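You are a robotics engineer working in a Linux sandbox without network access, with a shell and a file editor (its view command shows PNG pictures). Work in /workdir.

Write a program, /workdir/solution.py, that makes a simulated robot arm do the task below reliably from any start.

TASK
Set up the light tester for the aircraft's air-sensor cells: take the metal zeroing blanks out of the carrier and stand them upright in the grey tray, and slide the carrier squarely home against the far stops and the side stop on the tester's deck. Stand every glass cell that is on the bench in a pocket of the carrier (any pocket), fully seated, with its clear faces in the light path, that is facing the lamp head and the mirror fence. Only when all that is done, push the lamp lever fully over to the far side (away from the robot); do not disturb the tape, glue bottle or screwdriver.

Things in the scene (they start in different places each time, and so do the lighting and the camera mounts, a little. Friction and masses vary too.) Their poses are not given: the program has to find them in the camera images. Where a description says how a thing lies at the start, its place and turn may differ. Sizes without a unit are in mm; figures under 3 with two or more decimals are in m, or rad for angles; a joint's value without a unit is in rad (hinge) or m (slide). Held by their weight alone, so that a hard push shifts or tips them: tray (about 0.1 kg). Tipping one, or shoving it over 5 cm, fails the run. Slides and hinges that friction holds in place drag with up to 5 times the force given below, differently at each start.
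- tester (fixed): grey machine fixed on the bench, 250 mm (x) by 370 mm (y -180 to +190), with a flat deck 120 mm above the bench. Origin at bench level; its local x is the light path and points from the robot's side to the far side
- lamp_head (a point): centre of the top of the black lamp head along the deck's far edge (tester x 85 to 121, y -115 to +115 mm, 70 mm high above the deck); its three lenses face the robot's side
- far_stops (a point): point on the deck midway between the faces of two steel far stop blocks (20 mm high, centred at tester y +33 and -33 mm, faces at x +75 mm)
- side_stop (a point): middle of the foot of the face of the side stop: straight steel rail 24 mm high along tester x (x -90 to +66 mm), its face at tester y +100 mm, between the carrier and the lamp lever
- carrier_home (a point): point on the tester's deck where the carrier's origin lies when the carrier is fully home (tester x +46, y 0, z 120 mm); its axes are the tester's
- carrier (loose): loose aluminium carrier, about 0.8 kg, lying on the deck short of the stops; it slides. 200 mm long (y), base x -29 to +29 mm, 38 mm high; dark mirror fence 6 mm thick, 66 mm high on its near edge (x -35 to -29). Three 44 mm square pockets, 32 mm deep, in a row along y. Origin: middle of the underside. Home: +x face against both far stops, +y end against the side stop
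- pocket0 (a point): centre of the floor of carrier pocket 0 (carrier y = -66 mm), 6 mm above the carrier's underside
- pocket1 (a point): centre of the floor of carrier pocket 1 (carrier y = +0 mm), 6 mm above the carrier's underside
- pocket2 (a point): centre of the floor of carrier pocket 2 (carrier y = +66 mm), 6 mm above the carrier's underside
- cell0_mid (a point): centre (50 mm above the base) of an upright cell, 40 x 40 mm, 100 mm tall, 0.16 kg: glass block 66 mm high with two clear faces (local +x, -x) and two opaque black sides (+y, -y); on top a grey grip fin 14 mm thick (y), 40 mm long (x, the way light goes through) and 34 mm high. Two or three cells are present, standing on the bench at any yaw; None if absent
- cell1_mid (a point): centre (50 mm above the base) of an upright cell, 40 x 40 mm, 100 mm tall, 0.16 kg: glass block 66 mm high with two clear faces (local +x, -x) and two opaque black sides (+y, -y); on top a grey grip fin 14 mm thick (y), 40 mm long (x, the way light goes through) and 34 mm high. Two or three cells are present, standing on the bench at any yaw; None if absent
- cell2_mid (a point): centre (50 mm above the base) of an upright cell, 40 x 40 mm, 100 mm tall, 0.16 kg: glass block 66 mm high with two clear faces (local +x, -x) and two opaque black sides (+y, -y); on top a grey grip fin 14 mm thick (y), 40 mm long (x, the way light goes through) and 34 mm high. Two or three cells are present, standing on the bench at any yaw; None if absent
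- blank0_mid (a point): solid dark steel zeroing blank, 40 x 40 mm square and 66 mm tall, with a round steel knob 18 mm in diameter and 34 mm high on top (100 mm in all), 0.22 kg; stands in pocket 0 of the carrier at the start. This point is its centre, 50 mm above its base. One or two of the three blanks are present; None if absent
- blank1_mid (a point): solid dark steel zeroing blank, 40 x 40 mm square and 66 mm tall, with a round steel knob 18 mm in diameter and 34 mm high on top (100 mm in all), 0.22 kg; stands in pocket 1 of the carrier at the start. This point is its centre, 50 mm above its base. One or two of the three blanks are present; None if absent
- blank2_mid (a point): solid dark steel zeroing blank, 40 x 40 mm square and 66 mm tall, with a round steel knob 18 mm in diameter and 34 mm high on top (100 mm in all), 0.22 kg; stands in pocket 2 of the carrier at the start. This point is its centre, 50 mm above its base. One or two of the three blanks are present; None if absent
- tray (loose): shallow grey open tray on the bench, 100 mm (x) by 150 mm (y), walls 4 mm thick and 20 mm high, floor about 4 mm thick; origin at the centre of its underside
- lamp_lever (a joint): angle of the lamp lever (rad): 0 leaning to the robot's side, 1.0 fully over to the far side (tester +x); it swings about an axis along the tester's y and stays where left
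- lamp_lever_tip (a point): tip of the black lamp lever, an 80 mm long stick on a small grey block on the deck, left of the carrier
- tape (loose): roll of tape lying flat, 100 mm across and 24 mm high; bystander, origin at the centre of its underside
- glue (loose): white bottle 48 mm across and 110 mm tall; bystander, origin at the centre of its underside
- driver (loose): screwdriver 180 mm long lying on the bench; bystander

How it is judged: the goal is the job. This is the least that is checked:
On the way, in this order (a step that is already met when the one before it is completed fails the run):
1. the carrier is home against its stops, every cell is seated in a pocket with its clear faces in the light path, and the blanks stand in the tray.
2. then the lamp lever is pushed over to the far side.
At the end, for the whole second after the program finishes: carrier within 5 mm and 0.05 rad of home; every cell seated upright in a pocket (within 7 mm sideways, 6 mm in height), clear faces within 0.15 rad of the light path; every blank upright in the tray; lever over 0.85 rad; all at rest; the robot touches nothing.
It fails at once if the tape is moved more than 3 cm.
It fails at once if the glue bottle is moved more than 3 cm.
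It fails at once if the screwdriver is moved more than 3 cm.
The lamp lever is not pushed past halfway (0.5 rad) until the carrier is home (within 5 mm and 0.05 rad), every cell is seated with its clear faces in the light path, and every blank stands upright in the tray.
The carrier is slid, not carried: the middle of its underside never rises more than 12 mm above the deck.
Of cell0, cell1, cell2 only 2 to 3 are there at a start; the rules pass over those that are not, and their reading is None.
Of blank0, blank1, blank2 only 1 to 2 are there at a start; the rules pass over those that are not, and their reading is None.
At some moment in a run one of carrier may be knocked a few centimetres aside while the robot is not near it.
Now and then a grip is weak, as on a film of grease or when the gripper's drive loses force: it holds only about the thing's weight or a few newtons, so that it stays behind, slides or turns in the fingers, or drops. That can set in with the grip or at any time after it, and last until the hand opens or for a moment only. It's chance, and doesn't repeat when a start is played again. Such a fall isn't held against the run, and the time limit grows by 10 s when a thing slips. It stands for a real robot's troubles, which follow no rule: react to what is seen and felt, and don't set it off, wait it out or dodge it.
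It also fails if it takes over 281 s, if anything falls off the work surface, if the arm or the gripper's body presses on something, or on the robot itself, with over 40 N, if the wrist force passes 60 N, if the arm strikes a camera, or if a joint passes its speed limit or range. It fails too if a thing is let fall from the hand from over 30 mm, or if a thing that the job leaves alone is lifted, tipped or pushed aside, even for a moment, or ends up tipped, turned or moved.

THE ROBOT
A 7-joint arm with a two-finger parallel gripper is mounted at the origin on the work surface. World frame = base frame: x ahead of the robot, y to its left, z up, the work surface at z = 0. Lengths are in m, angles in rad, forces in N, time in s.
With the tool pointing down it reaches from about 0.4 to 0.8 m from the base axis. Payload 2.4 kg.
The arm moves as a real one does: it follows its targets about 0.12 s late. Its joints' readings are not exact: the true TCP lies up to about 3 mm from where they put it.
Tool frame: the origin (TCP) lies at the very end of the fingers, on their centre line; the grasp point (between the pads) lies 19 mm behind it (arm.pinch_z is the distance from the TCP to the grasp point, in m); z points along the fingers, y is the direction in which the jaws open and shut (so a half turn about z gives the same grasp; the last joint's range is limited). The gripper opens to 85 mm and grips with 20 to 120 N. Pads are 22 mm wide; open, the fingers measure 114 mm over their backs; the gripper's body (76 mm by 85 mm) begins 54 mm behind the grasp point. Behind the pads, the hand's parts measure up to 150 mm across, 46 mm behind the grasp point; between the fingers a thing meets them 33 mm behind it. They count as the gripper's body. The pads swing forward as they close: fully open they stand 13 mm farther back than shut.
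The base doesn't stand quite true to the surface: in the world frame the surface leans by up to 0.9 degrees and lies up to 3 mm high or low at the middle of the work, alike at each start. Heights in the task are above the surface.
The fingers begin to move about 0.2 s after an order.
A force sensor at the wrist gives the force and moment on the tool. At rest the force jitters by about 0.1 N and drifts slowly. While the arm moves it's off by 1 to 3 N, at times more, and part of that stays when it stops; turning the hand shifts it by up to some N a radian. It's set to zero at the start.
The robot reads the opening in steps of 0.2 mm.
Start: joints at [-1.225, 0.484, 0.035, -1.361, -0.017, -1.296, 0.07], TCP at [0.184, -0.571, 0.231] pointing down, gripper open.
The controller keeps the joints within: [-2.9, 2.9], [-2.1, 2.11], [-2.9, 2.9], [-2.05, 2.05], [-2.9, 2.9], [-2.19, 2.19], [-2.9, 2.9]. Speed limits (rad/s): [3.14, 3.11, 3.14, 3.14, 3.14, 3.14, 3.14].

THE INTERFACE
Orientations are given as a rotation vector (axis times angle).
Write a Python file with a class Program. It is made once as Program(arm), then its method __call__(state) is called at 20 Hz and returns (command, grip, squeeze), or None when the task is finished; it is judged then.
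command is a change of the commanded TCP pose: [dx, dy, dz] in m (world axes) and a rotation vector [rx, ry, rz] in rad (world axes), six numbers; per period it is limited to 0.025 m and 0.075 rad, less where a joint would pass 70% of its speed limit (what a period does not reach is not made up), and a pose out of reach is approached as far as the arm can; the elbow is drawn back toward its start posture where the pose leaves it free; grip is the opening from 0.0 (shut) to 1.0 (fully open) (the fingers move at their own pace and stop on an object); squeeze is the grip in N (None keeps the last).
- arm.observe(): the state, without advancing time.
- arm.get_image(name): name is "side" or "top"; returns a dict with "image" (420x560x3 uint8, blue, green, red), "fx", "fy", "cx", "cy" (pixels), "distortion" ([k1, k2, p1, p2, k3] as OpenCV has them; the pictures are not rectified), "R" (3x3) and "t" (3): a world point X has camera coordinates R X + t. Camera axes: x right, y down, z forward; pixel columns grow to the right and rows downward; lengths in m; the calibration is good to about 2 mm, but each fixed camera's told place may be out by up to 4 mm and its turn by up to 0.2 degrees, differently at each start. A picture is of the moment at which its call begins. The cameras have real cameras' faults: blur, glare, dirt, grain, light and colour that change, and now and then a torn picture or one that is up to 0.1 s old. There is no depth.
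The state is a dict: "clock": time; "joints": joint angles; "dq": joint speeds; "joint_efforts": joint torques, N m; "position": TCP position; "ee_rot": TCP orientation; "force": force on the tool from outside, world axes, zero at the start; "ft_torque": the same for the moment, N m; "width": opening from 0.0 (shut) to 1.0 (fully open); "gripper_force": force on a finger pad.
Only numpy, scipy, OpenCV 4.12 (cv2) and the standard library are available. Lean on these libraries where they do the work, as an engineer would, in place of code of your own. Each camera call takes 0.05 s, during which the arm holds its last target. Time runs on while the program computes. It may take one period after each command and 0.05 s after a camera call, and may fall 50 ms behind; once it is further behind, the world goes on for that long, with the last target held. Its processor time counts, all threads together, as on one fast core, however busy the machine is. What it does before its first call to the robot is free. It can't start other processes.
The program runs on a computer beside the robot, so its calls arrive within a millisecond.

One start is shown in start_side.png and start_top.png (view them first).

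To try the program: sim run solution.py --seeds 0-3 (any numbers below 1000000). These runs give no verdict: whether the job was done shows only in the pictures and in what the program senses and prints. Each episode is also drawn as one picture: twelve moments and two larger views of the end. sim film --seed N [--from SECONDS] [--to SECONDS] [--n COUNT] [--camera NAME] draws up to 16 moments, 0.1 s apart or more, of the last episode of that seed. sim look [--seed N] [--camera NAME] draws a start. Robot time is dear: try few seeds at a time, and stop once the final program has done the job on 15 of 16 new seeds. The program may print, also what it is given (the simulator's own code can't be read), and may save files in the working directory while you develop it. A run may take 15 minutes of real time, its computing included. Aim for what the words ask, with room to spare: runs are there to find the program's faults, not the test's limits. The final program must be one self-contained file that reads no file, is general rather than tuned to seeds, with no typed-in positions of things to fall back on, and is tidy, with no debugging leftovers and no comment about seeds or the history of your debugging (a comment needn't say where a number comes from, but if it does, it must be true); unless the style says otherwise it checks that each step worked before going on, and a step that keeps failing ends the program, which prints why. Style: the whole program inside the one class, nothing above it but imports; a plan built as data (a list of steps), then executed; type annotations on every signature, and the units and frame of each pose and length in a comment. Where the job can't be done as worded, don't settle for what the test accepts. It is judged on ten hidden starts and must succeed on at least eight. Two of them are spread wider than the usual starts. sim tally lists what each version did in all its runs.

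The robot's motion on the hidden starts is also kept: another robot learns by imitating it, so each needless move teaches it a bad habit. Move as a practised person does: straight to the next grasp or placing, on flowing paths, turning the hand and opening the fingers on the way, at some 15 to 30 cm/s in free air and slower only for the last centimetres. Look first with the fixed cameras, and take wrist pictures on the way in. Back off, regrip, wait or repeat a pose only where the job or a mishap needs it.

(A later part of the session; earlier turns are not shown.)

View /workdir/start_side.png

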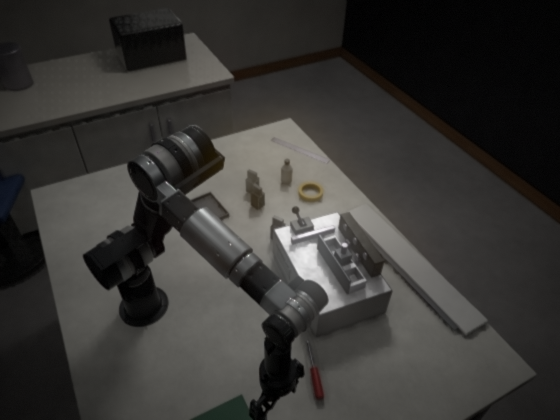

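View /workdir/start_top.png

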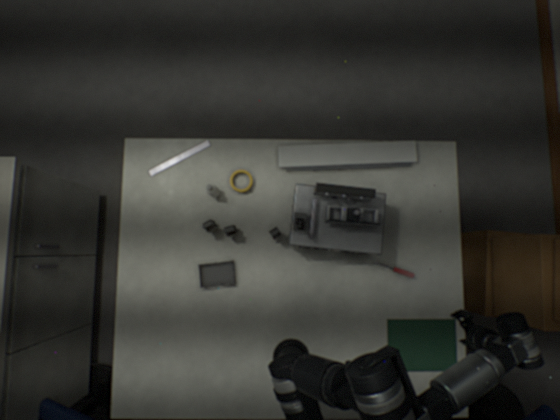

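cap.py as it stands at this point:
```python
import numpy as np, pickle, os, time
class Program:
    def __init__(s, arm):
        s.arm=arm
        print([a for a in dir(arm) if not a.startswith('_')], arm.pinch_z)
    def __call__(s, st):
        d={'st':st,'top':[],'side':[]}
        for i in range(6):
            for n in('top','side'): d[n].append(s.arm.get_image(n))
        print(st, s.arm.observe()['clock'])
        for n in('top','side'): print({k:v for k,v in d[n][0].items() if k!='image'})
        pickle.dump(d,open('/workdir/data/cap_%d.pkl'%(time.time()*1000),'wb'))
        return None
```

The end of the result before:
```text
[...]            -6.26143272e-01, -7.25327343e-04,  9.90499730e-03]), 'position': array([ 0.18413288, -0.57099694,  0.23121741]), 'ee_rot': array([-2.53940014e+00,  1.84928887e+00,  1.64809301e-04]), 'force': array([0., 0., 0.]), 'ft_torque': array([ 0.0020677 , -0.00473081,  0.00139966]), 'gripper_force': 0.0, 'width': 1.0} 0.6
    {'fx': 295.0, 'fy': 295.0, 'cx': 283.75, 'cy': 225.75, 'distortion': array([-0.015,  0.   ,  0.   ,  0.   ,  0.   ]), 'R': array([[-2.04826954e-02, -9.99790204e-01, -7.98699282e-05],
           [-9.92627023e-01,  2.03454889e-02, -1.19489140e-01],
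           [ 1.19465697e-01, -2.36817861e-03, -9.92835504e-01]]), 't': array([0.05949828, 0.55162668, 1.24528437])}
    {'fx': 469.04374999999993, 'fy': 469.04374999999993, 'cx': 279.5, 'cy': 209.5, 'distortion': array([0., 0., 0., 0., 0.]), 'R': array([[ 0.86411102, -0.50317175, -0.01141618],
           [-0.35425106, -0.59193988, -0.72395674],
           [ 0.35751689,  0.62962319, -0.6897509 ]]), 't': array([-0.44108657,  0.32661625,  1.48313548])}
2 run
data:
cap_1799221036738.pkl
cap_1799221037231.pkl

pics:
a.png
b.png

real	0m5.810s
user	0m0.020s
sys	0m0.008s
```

```bash
cd /workdir; sed -i '/print/d' cap.py; sim run cap.py --seeds 2-23 | grep -c ran; ls; i=0; for f in $(ls data/cap_*); do mv $f data/s$i.pkl; i=$((i+1)); done; ls data
cat > mont.py <<'E'
import pickle,cv2,numpy as np
for nm,(r0,r1,c0,c1) in (('top',(120,330,140,440)),('side',(120,400,130,470))):
  for g in range(2):
    T=[]
    for i in range(g*12,g*12+12):
        d=pickle.load(open(f'data/s{i}.pkl','rb'))
        a=np.median([x['image'] for x in d[nm]],0)[r0:r1,c0:c1]
        a=np.clip(a*230/np.percentile(a,99),0,255).astype('u1')
        a=cv2.resize(a,None,fx=2 if nm=='top' else 1.6,fy=2 if nm=='top' else 1.6,interpolation=cv2.INTER_CUBIC)
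        cv2.putText(a,str(i),(5,25),0,.8,(0,255,255),2);T.append(a)
    cv2.imwrite(f'pics/m_{nm}{g}.png',np.vstack([np.hstack(T[k:k+3]) for k in range(0,12,3)]))
E
python3 mont.py
```

View /workdir/pics/m_top0.png

View /workdir/pics/m_top1.png

View /workdir/pics/m_side0.png

```text
22
cap.py
data
pics
start_side.png
start_top.png
s0.pkl
s1.pkl
s10.pkl
s11.pkl
s12.pkl
s13.pkl
s14.pkl
s15.pkl
s16.pkl
s17.pkl
s18.pkl
s19.pkl
s2.pkl
s20.pkl
s21.pkl
s22.pkl
s23.pkl
s3.pkl
s4.pkl
s5.pkl
s6.pkl
s7.pkl
s8.pkl
s9.pkl
```

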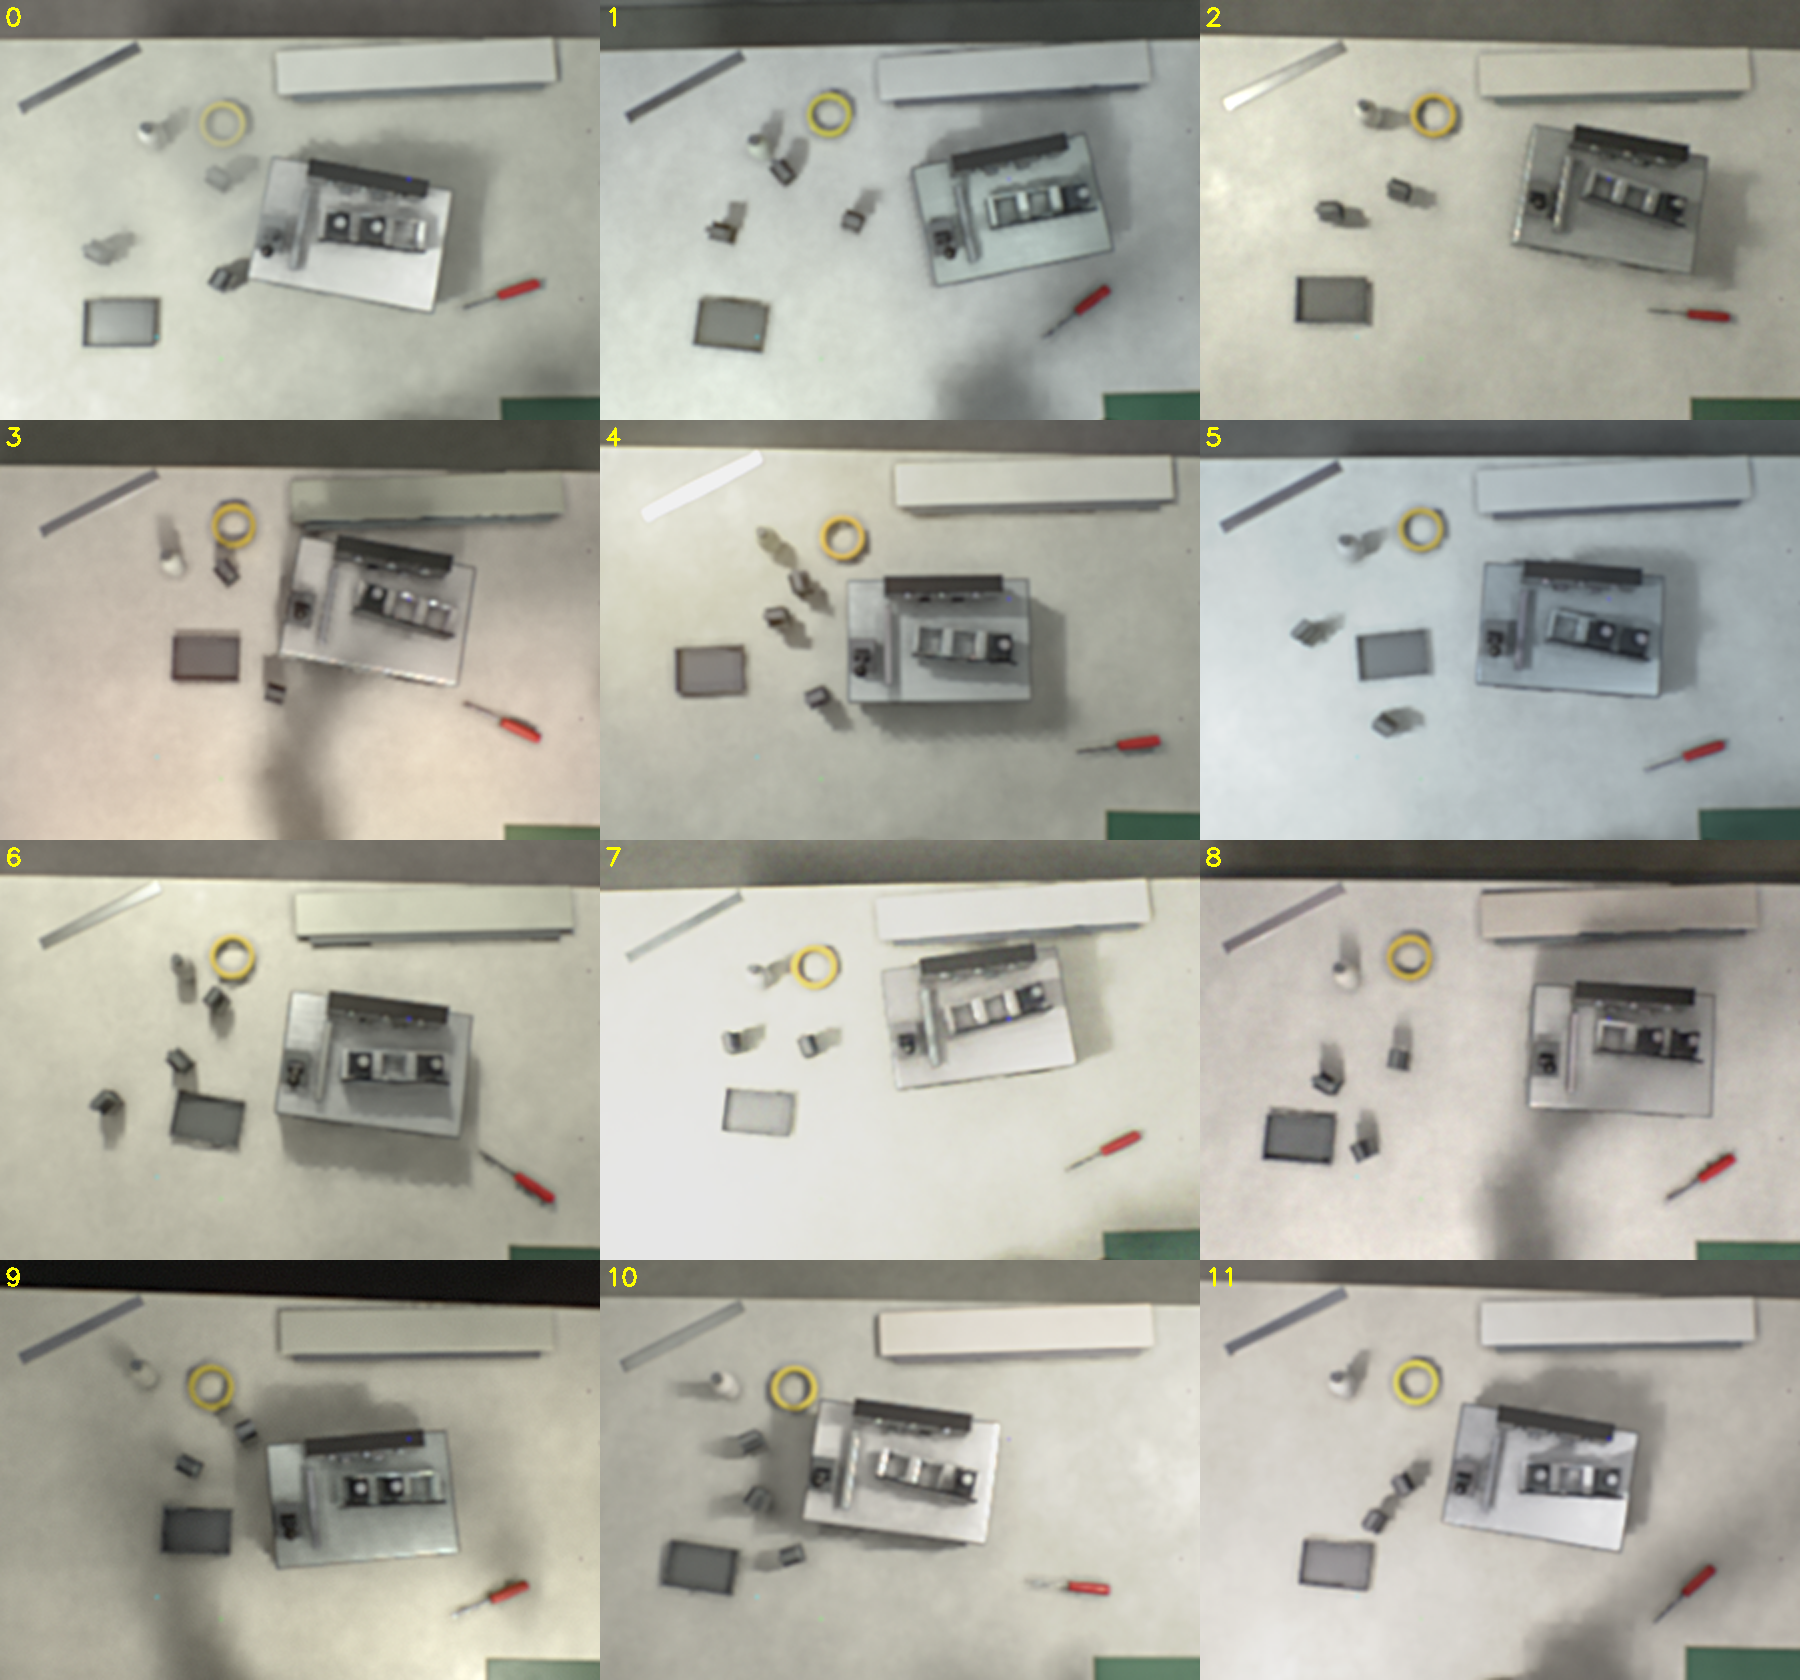

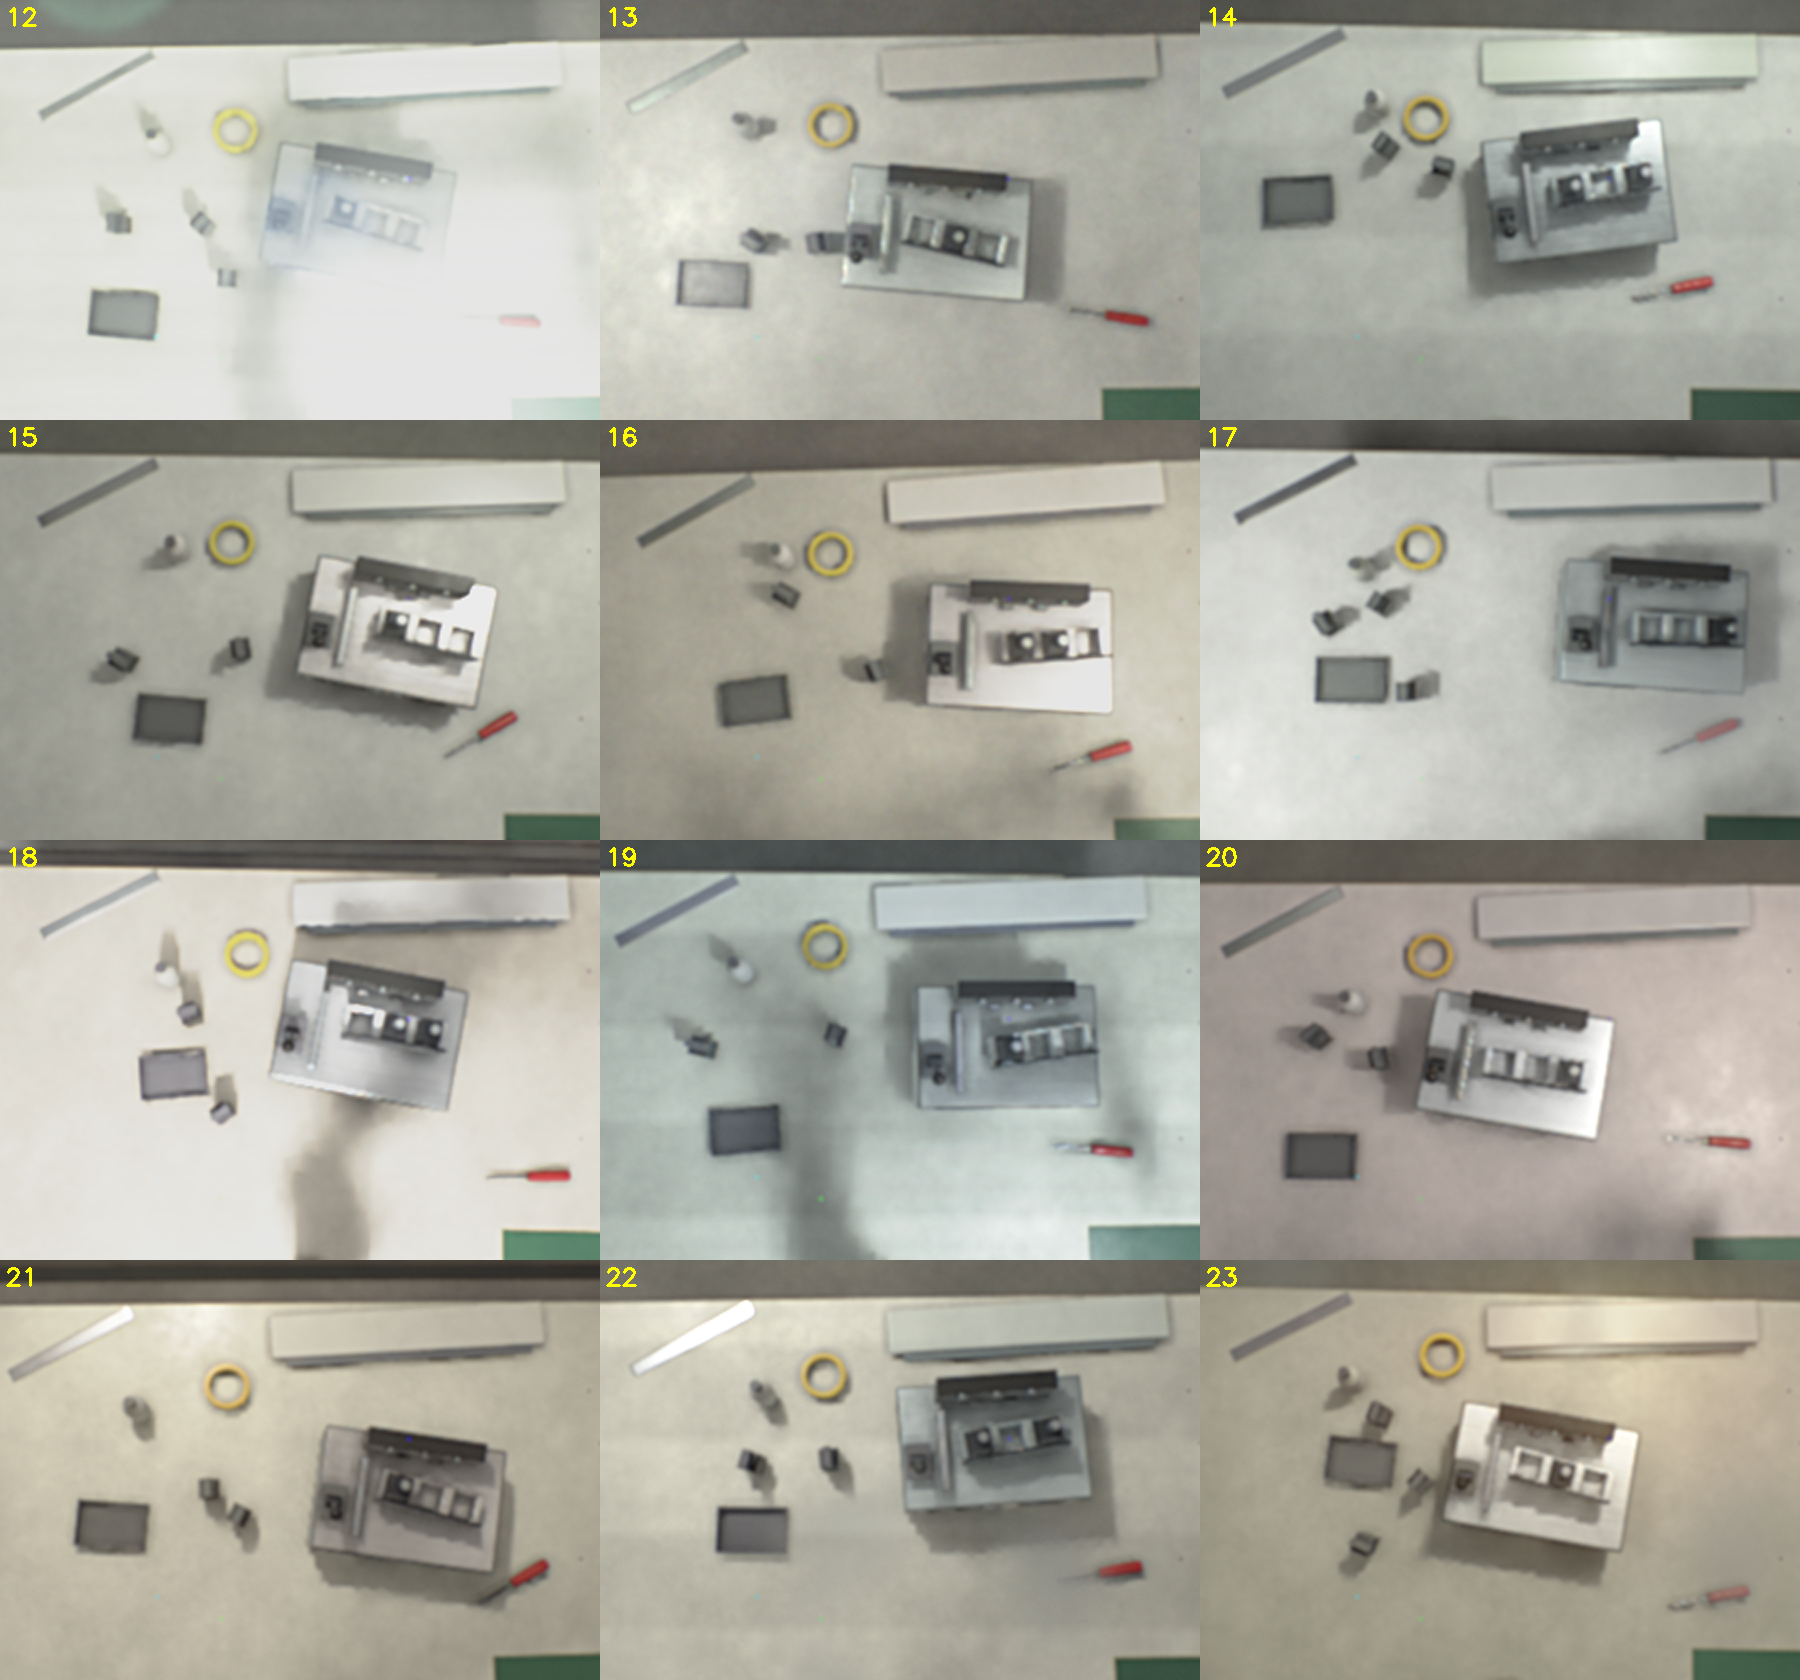

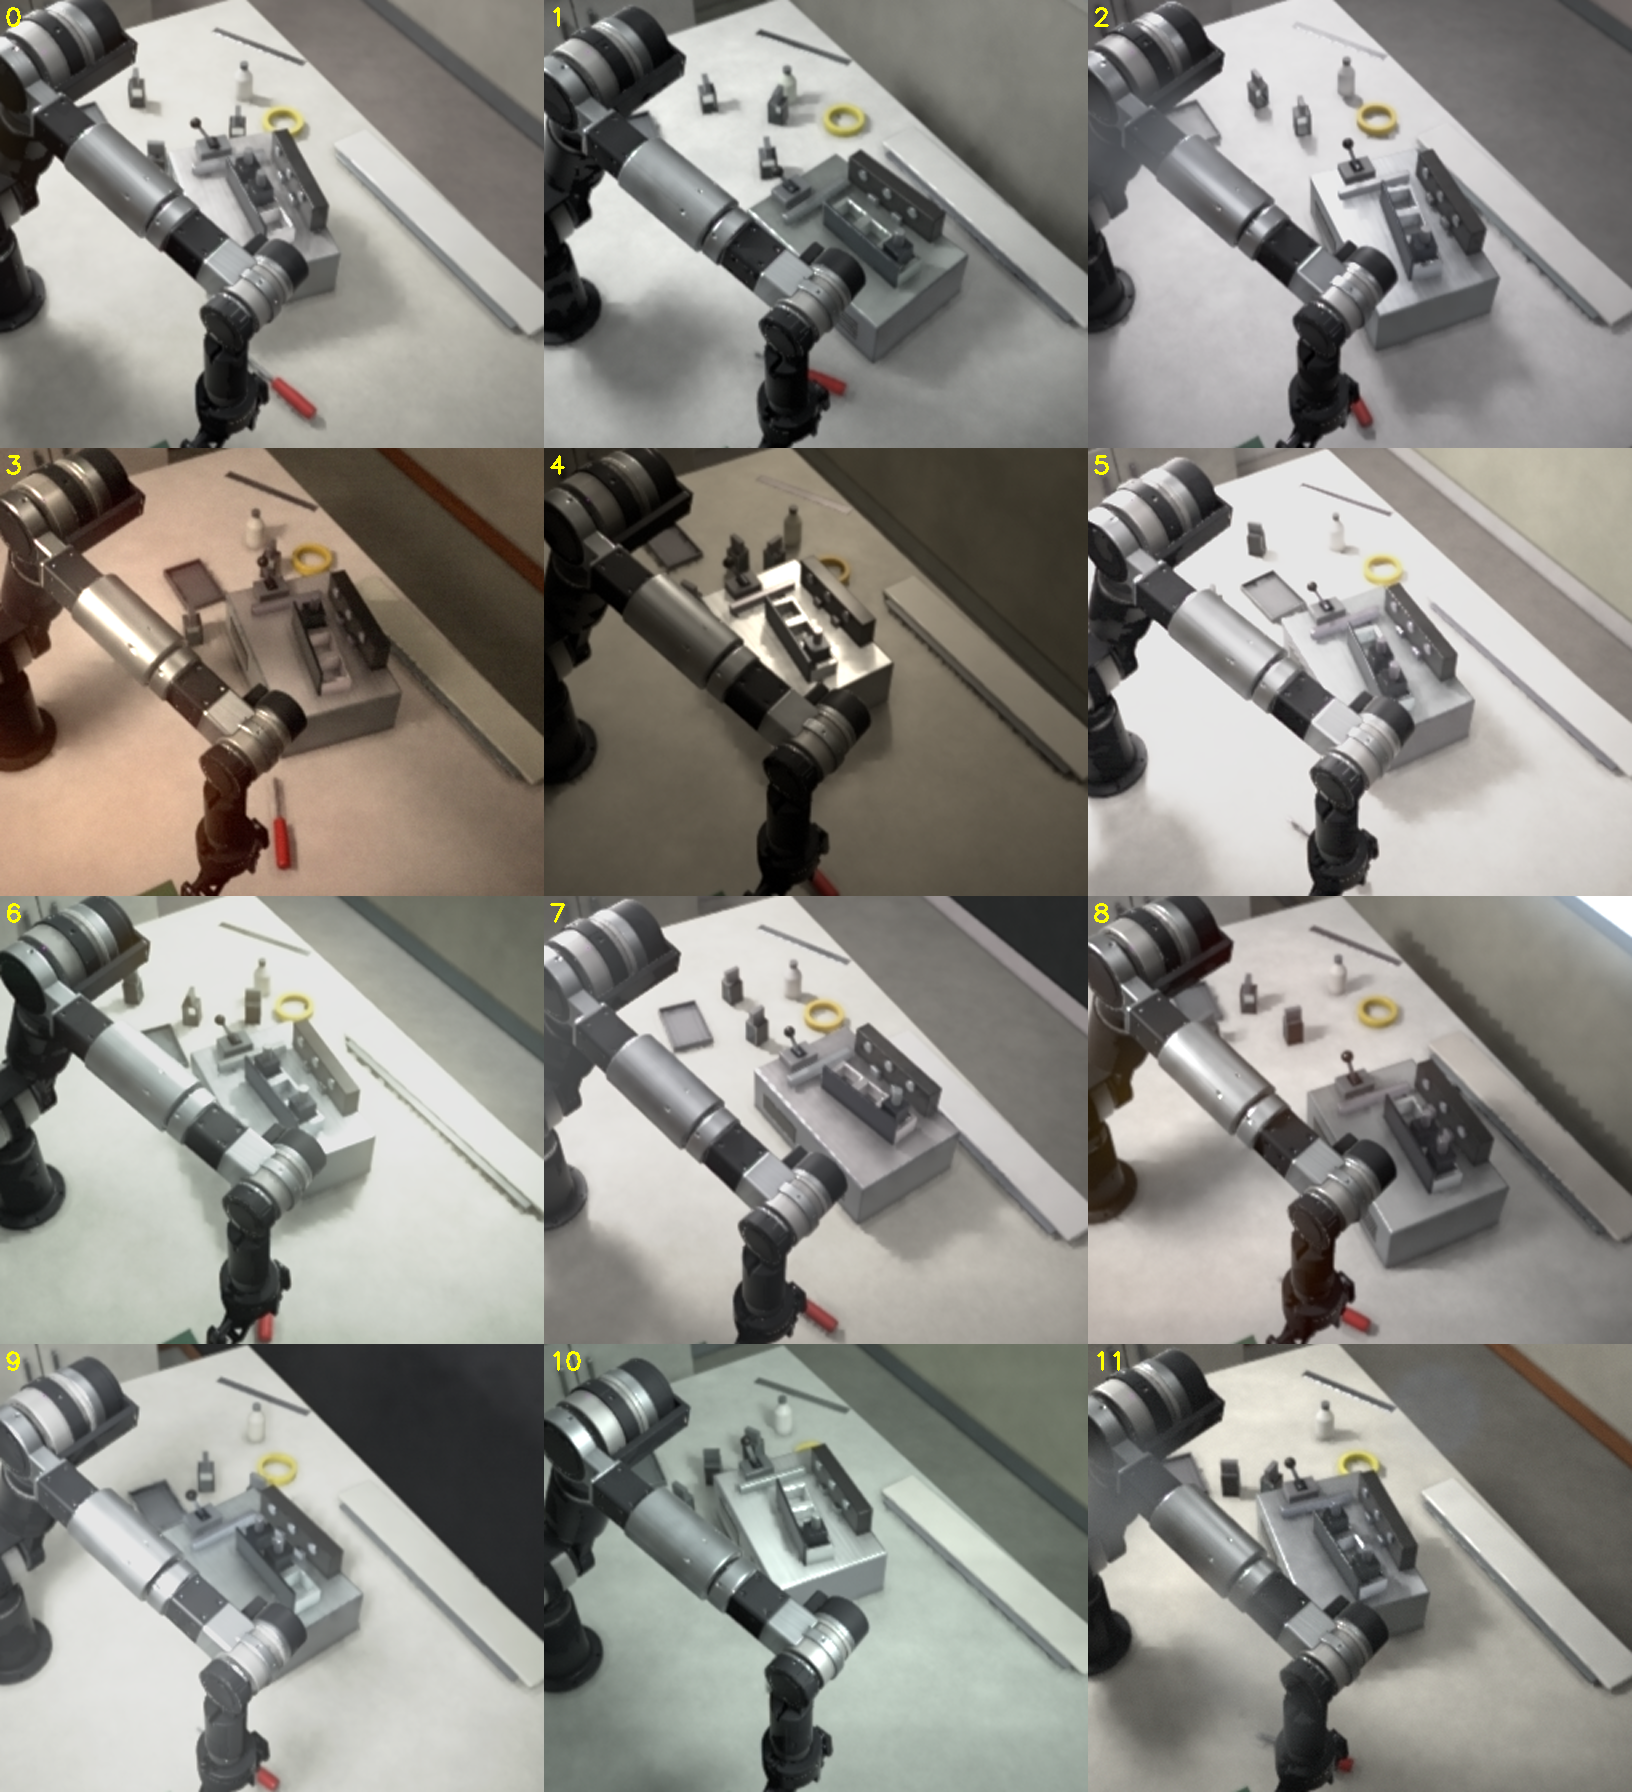

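```bash
cd /workdir; sim look --seed 1; sim look --seed 1 --camera foo; ls . pics
cat > z.py <<'E'
import pickle,cv2,numpy as np
def get(i,nm):
    d=pickle.load(open(f'data/s{i}.pkl','rb'));return np.mean([x['image'] for x in d[nm]],0)
T=[]
for i,(r,c) in ((0,(195,175)),(1,(180,180)),(4,(180,205)),(6,(185,175)),(12,(195,180)),(10,(195,195))):
    a=get(i,'top')[r:r+85,c:c+85]; a=(a-a.min())/(a.max()-a.min())*255
    T.append(cv2.resize(a.astype('u1'),None,fx=7,fy=7,interpolation=cv2.INTER_CUBIC))
cv2.imwrite('pics/a.png',np.vstack([np.hstack(T[:3]),np.hstack(T[3:])]))
T=[]
for i,nm,(r,c) in ((1,'top',(175,285)),(1,'side',(200,270)),(7,'top',(160,270)),(7,'side',(190,255))):
    a=get(i,nm)[r:r+110,c:c+130]; a=(a-a.min())/(a.max()-a.min())*255
    T.append(cv2.resize(a.astype('u1'),None,fx=7,fy=7,interpolation=cv2.INTER_CUBIC))
cv2.imwrite('pics/b.png',np.vstack([np.hstack(T[:2]),np.hstack(T[2:])]))
d=pickle.load(open(f'data/s12.pkl','rb'))
for i in range(24):
    d=pickle.load(open(f'data/s{i}.pkl','rb'));I=np.array([x['image'][150:320,170:420].mean(2) for x in d['top']]);m=np.median(I,0)
    c=d['top'][0];print(i,I.mean((1,2)).round(1),(I-m).std((1,2)).round(1),(-c['R'].T@c['t']).round(3), c['fx'],c['distortion'][0])
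E
python3 z.py
```

View /workdir/pics/a.png

View /workdir/pics/b.png

```text
picture: /workdir/pics/look_1.png
.:
cap.py
data
mont.py
pics
start_side.png
start_top.png

pics:
a.png
b.png
look_1.png
m_side0.png
m_side1.png
m_top0.png
m_top1.png
0 [175.2 175.2 175.2 175.2 175.2 175.2] [0.6 0.6 0.6 0.6 0.6 0.6] [0.416 0.042 1.279] 295.0 -0.015
1 [138.6 138.6 138.6 138.6 138.6 138.6] [0.6 0.6 0.6 0.6 0.6 0.6] [0.4   0.051 1.302] 295.0 -0.015
2 [128.3 128.5 128.  127.8 127.9 128.4] [2.2 2.7 3.2 2.9 2.7 2.3] [0.409 0.069 1.307] 295.0 -0.015
3 [158.9 158.8 158.  157.5 157.9 158.7] [3.8 5.  6.3 5.8 5.  4. ] [0.402 0.039 1.304] 295.0 -0.015
4 [169.8 169.9 169.9 169.9 169.9 169.8] [0.7 0.8 0.8 0.8 0.8 0.7] [0.424 0.053 1.306] 295.0 -0.015
5 [182.7 182.7 182.7 182.7 182.7 182.7] [0.6 0.6 0.6 0.6 0.6 0.6] [0.411 0.063 1.292] 295.0 -0.015
6 [159.1 159.  159.  159.2 159.2 159.1] [0.9 0.9 1.1 1.1 0.9 0.9] [0.4   0.043 1.285] 295.0 -0.015
7 [229.3 229.4 229.3 229.5 229.4 229.4] [1.4 1.4 1.4 1.4 1.4 1.4] [0.409 0.05  1.305] 295.0 -0.015
8 [133.3 133.3 133.7 134.1 134.  133.5] [2.8 3.6 4.3 3.9 3.5 3. ] [0.439 0.037 1.294] 295.0 -0.015
9 [96.6 95.4 95.3 96.1 97.2 96.9] [3.9 4.5 5.6 6.1 4.7 3.8] [0.43  0.061 1.297] 295.0 -0.015
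10 [185.7 185.7 185.7 185.7 185.7 185.7] [0.6 0.6 0.6 0.6 0.6 0.6] [0.419 0.06  1.294] 295.0 -0.015
11 [189.4 189.5 189.5 189.5 189.4 189.4] [0.6 0.6 0.6 0.6 0.6 0.6] [0.437 0.046 1.311] 295.0 -0.015
12 [235.6 237.1 238.8 237.5 235.5 235.4] [ 9.4 12.1 14.2 13.9 12.1  9.7] [0.408 0.044 1.311] 295.0 -0.015
13 [147.6 147.6 147.6 147.6 147.5 147.6] [1.2 1.2 1.2 1.2 1.2 1.2] [0.435 0.048 1.307] 295.0 -0.015
14 [161.  162.1 159.5 156.8 157.2 160. ] [11.5 13.7 18.4 17.7 13.8 11.8] [0.431 0.05  1.298] 295.0 -0.015
15 [174.1 174.2 174.2 174.2 174.2 174.2] [0.6 0.6 0.6 0.6 0.6 0.6] [0.406 0.056 1.305] 295.0 -0.015
16 [178.8 178.8 178.8 178.9 178.9 178.9] [1.2 1.2 1.2 1.2 1.2 1.2] [0.411 0.031 1.302] 295.0 -0.015
17 [179.6 178.8 179.  179.8 180.3 179.8] [3.6 4.3 5.3 5.8 4.4 3.5] [0.439 0.063 1.292] 295.0 -0.015
18 [217.5 217.6 217.6 217.6 217.6 217.6] [0.5 0.5 0.5 0.5 0.5 0.5] [0.42  0.035 1.304] 295.0 -0.015
19 [162.2 165.6 169.4 167.5 162.9 161.8] [18.3 24.7 26.3 27.6 23.8 17.7] [0.432 0.069 1.306] 295.0 -0.015
20 [138.4 138.4 138.4 138.4 138.4 138.4] [0.6 0.6 0.6 0.6 0.6 0.6] [0.432 0.043 1.303] 295.0 -0.015
21 [165.7 165.9 166.1 166.  165.8 165.7] [1.1 1.2 1.3 1.4 1.3 1. ] [0.432 0.068 1.289] 295.0 -0.015
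22 [146.3 148.  151.  151.1 148.1 146.3] [11.8 16.5 19.  18.9 16.7 12. ] [0.406 0.041 1.278] 295.0 -0.015
23 [149.2 149.2 149.2 149.2 149.2 149.2] [0.6 0.6 0.6 0.6 0.6 0.6] [0.422 0.057 1.313] 295.0 -0.015
refused: cameras: side, top
```

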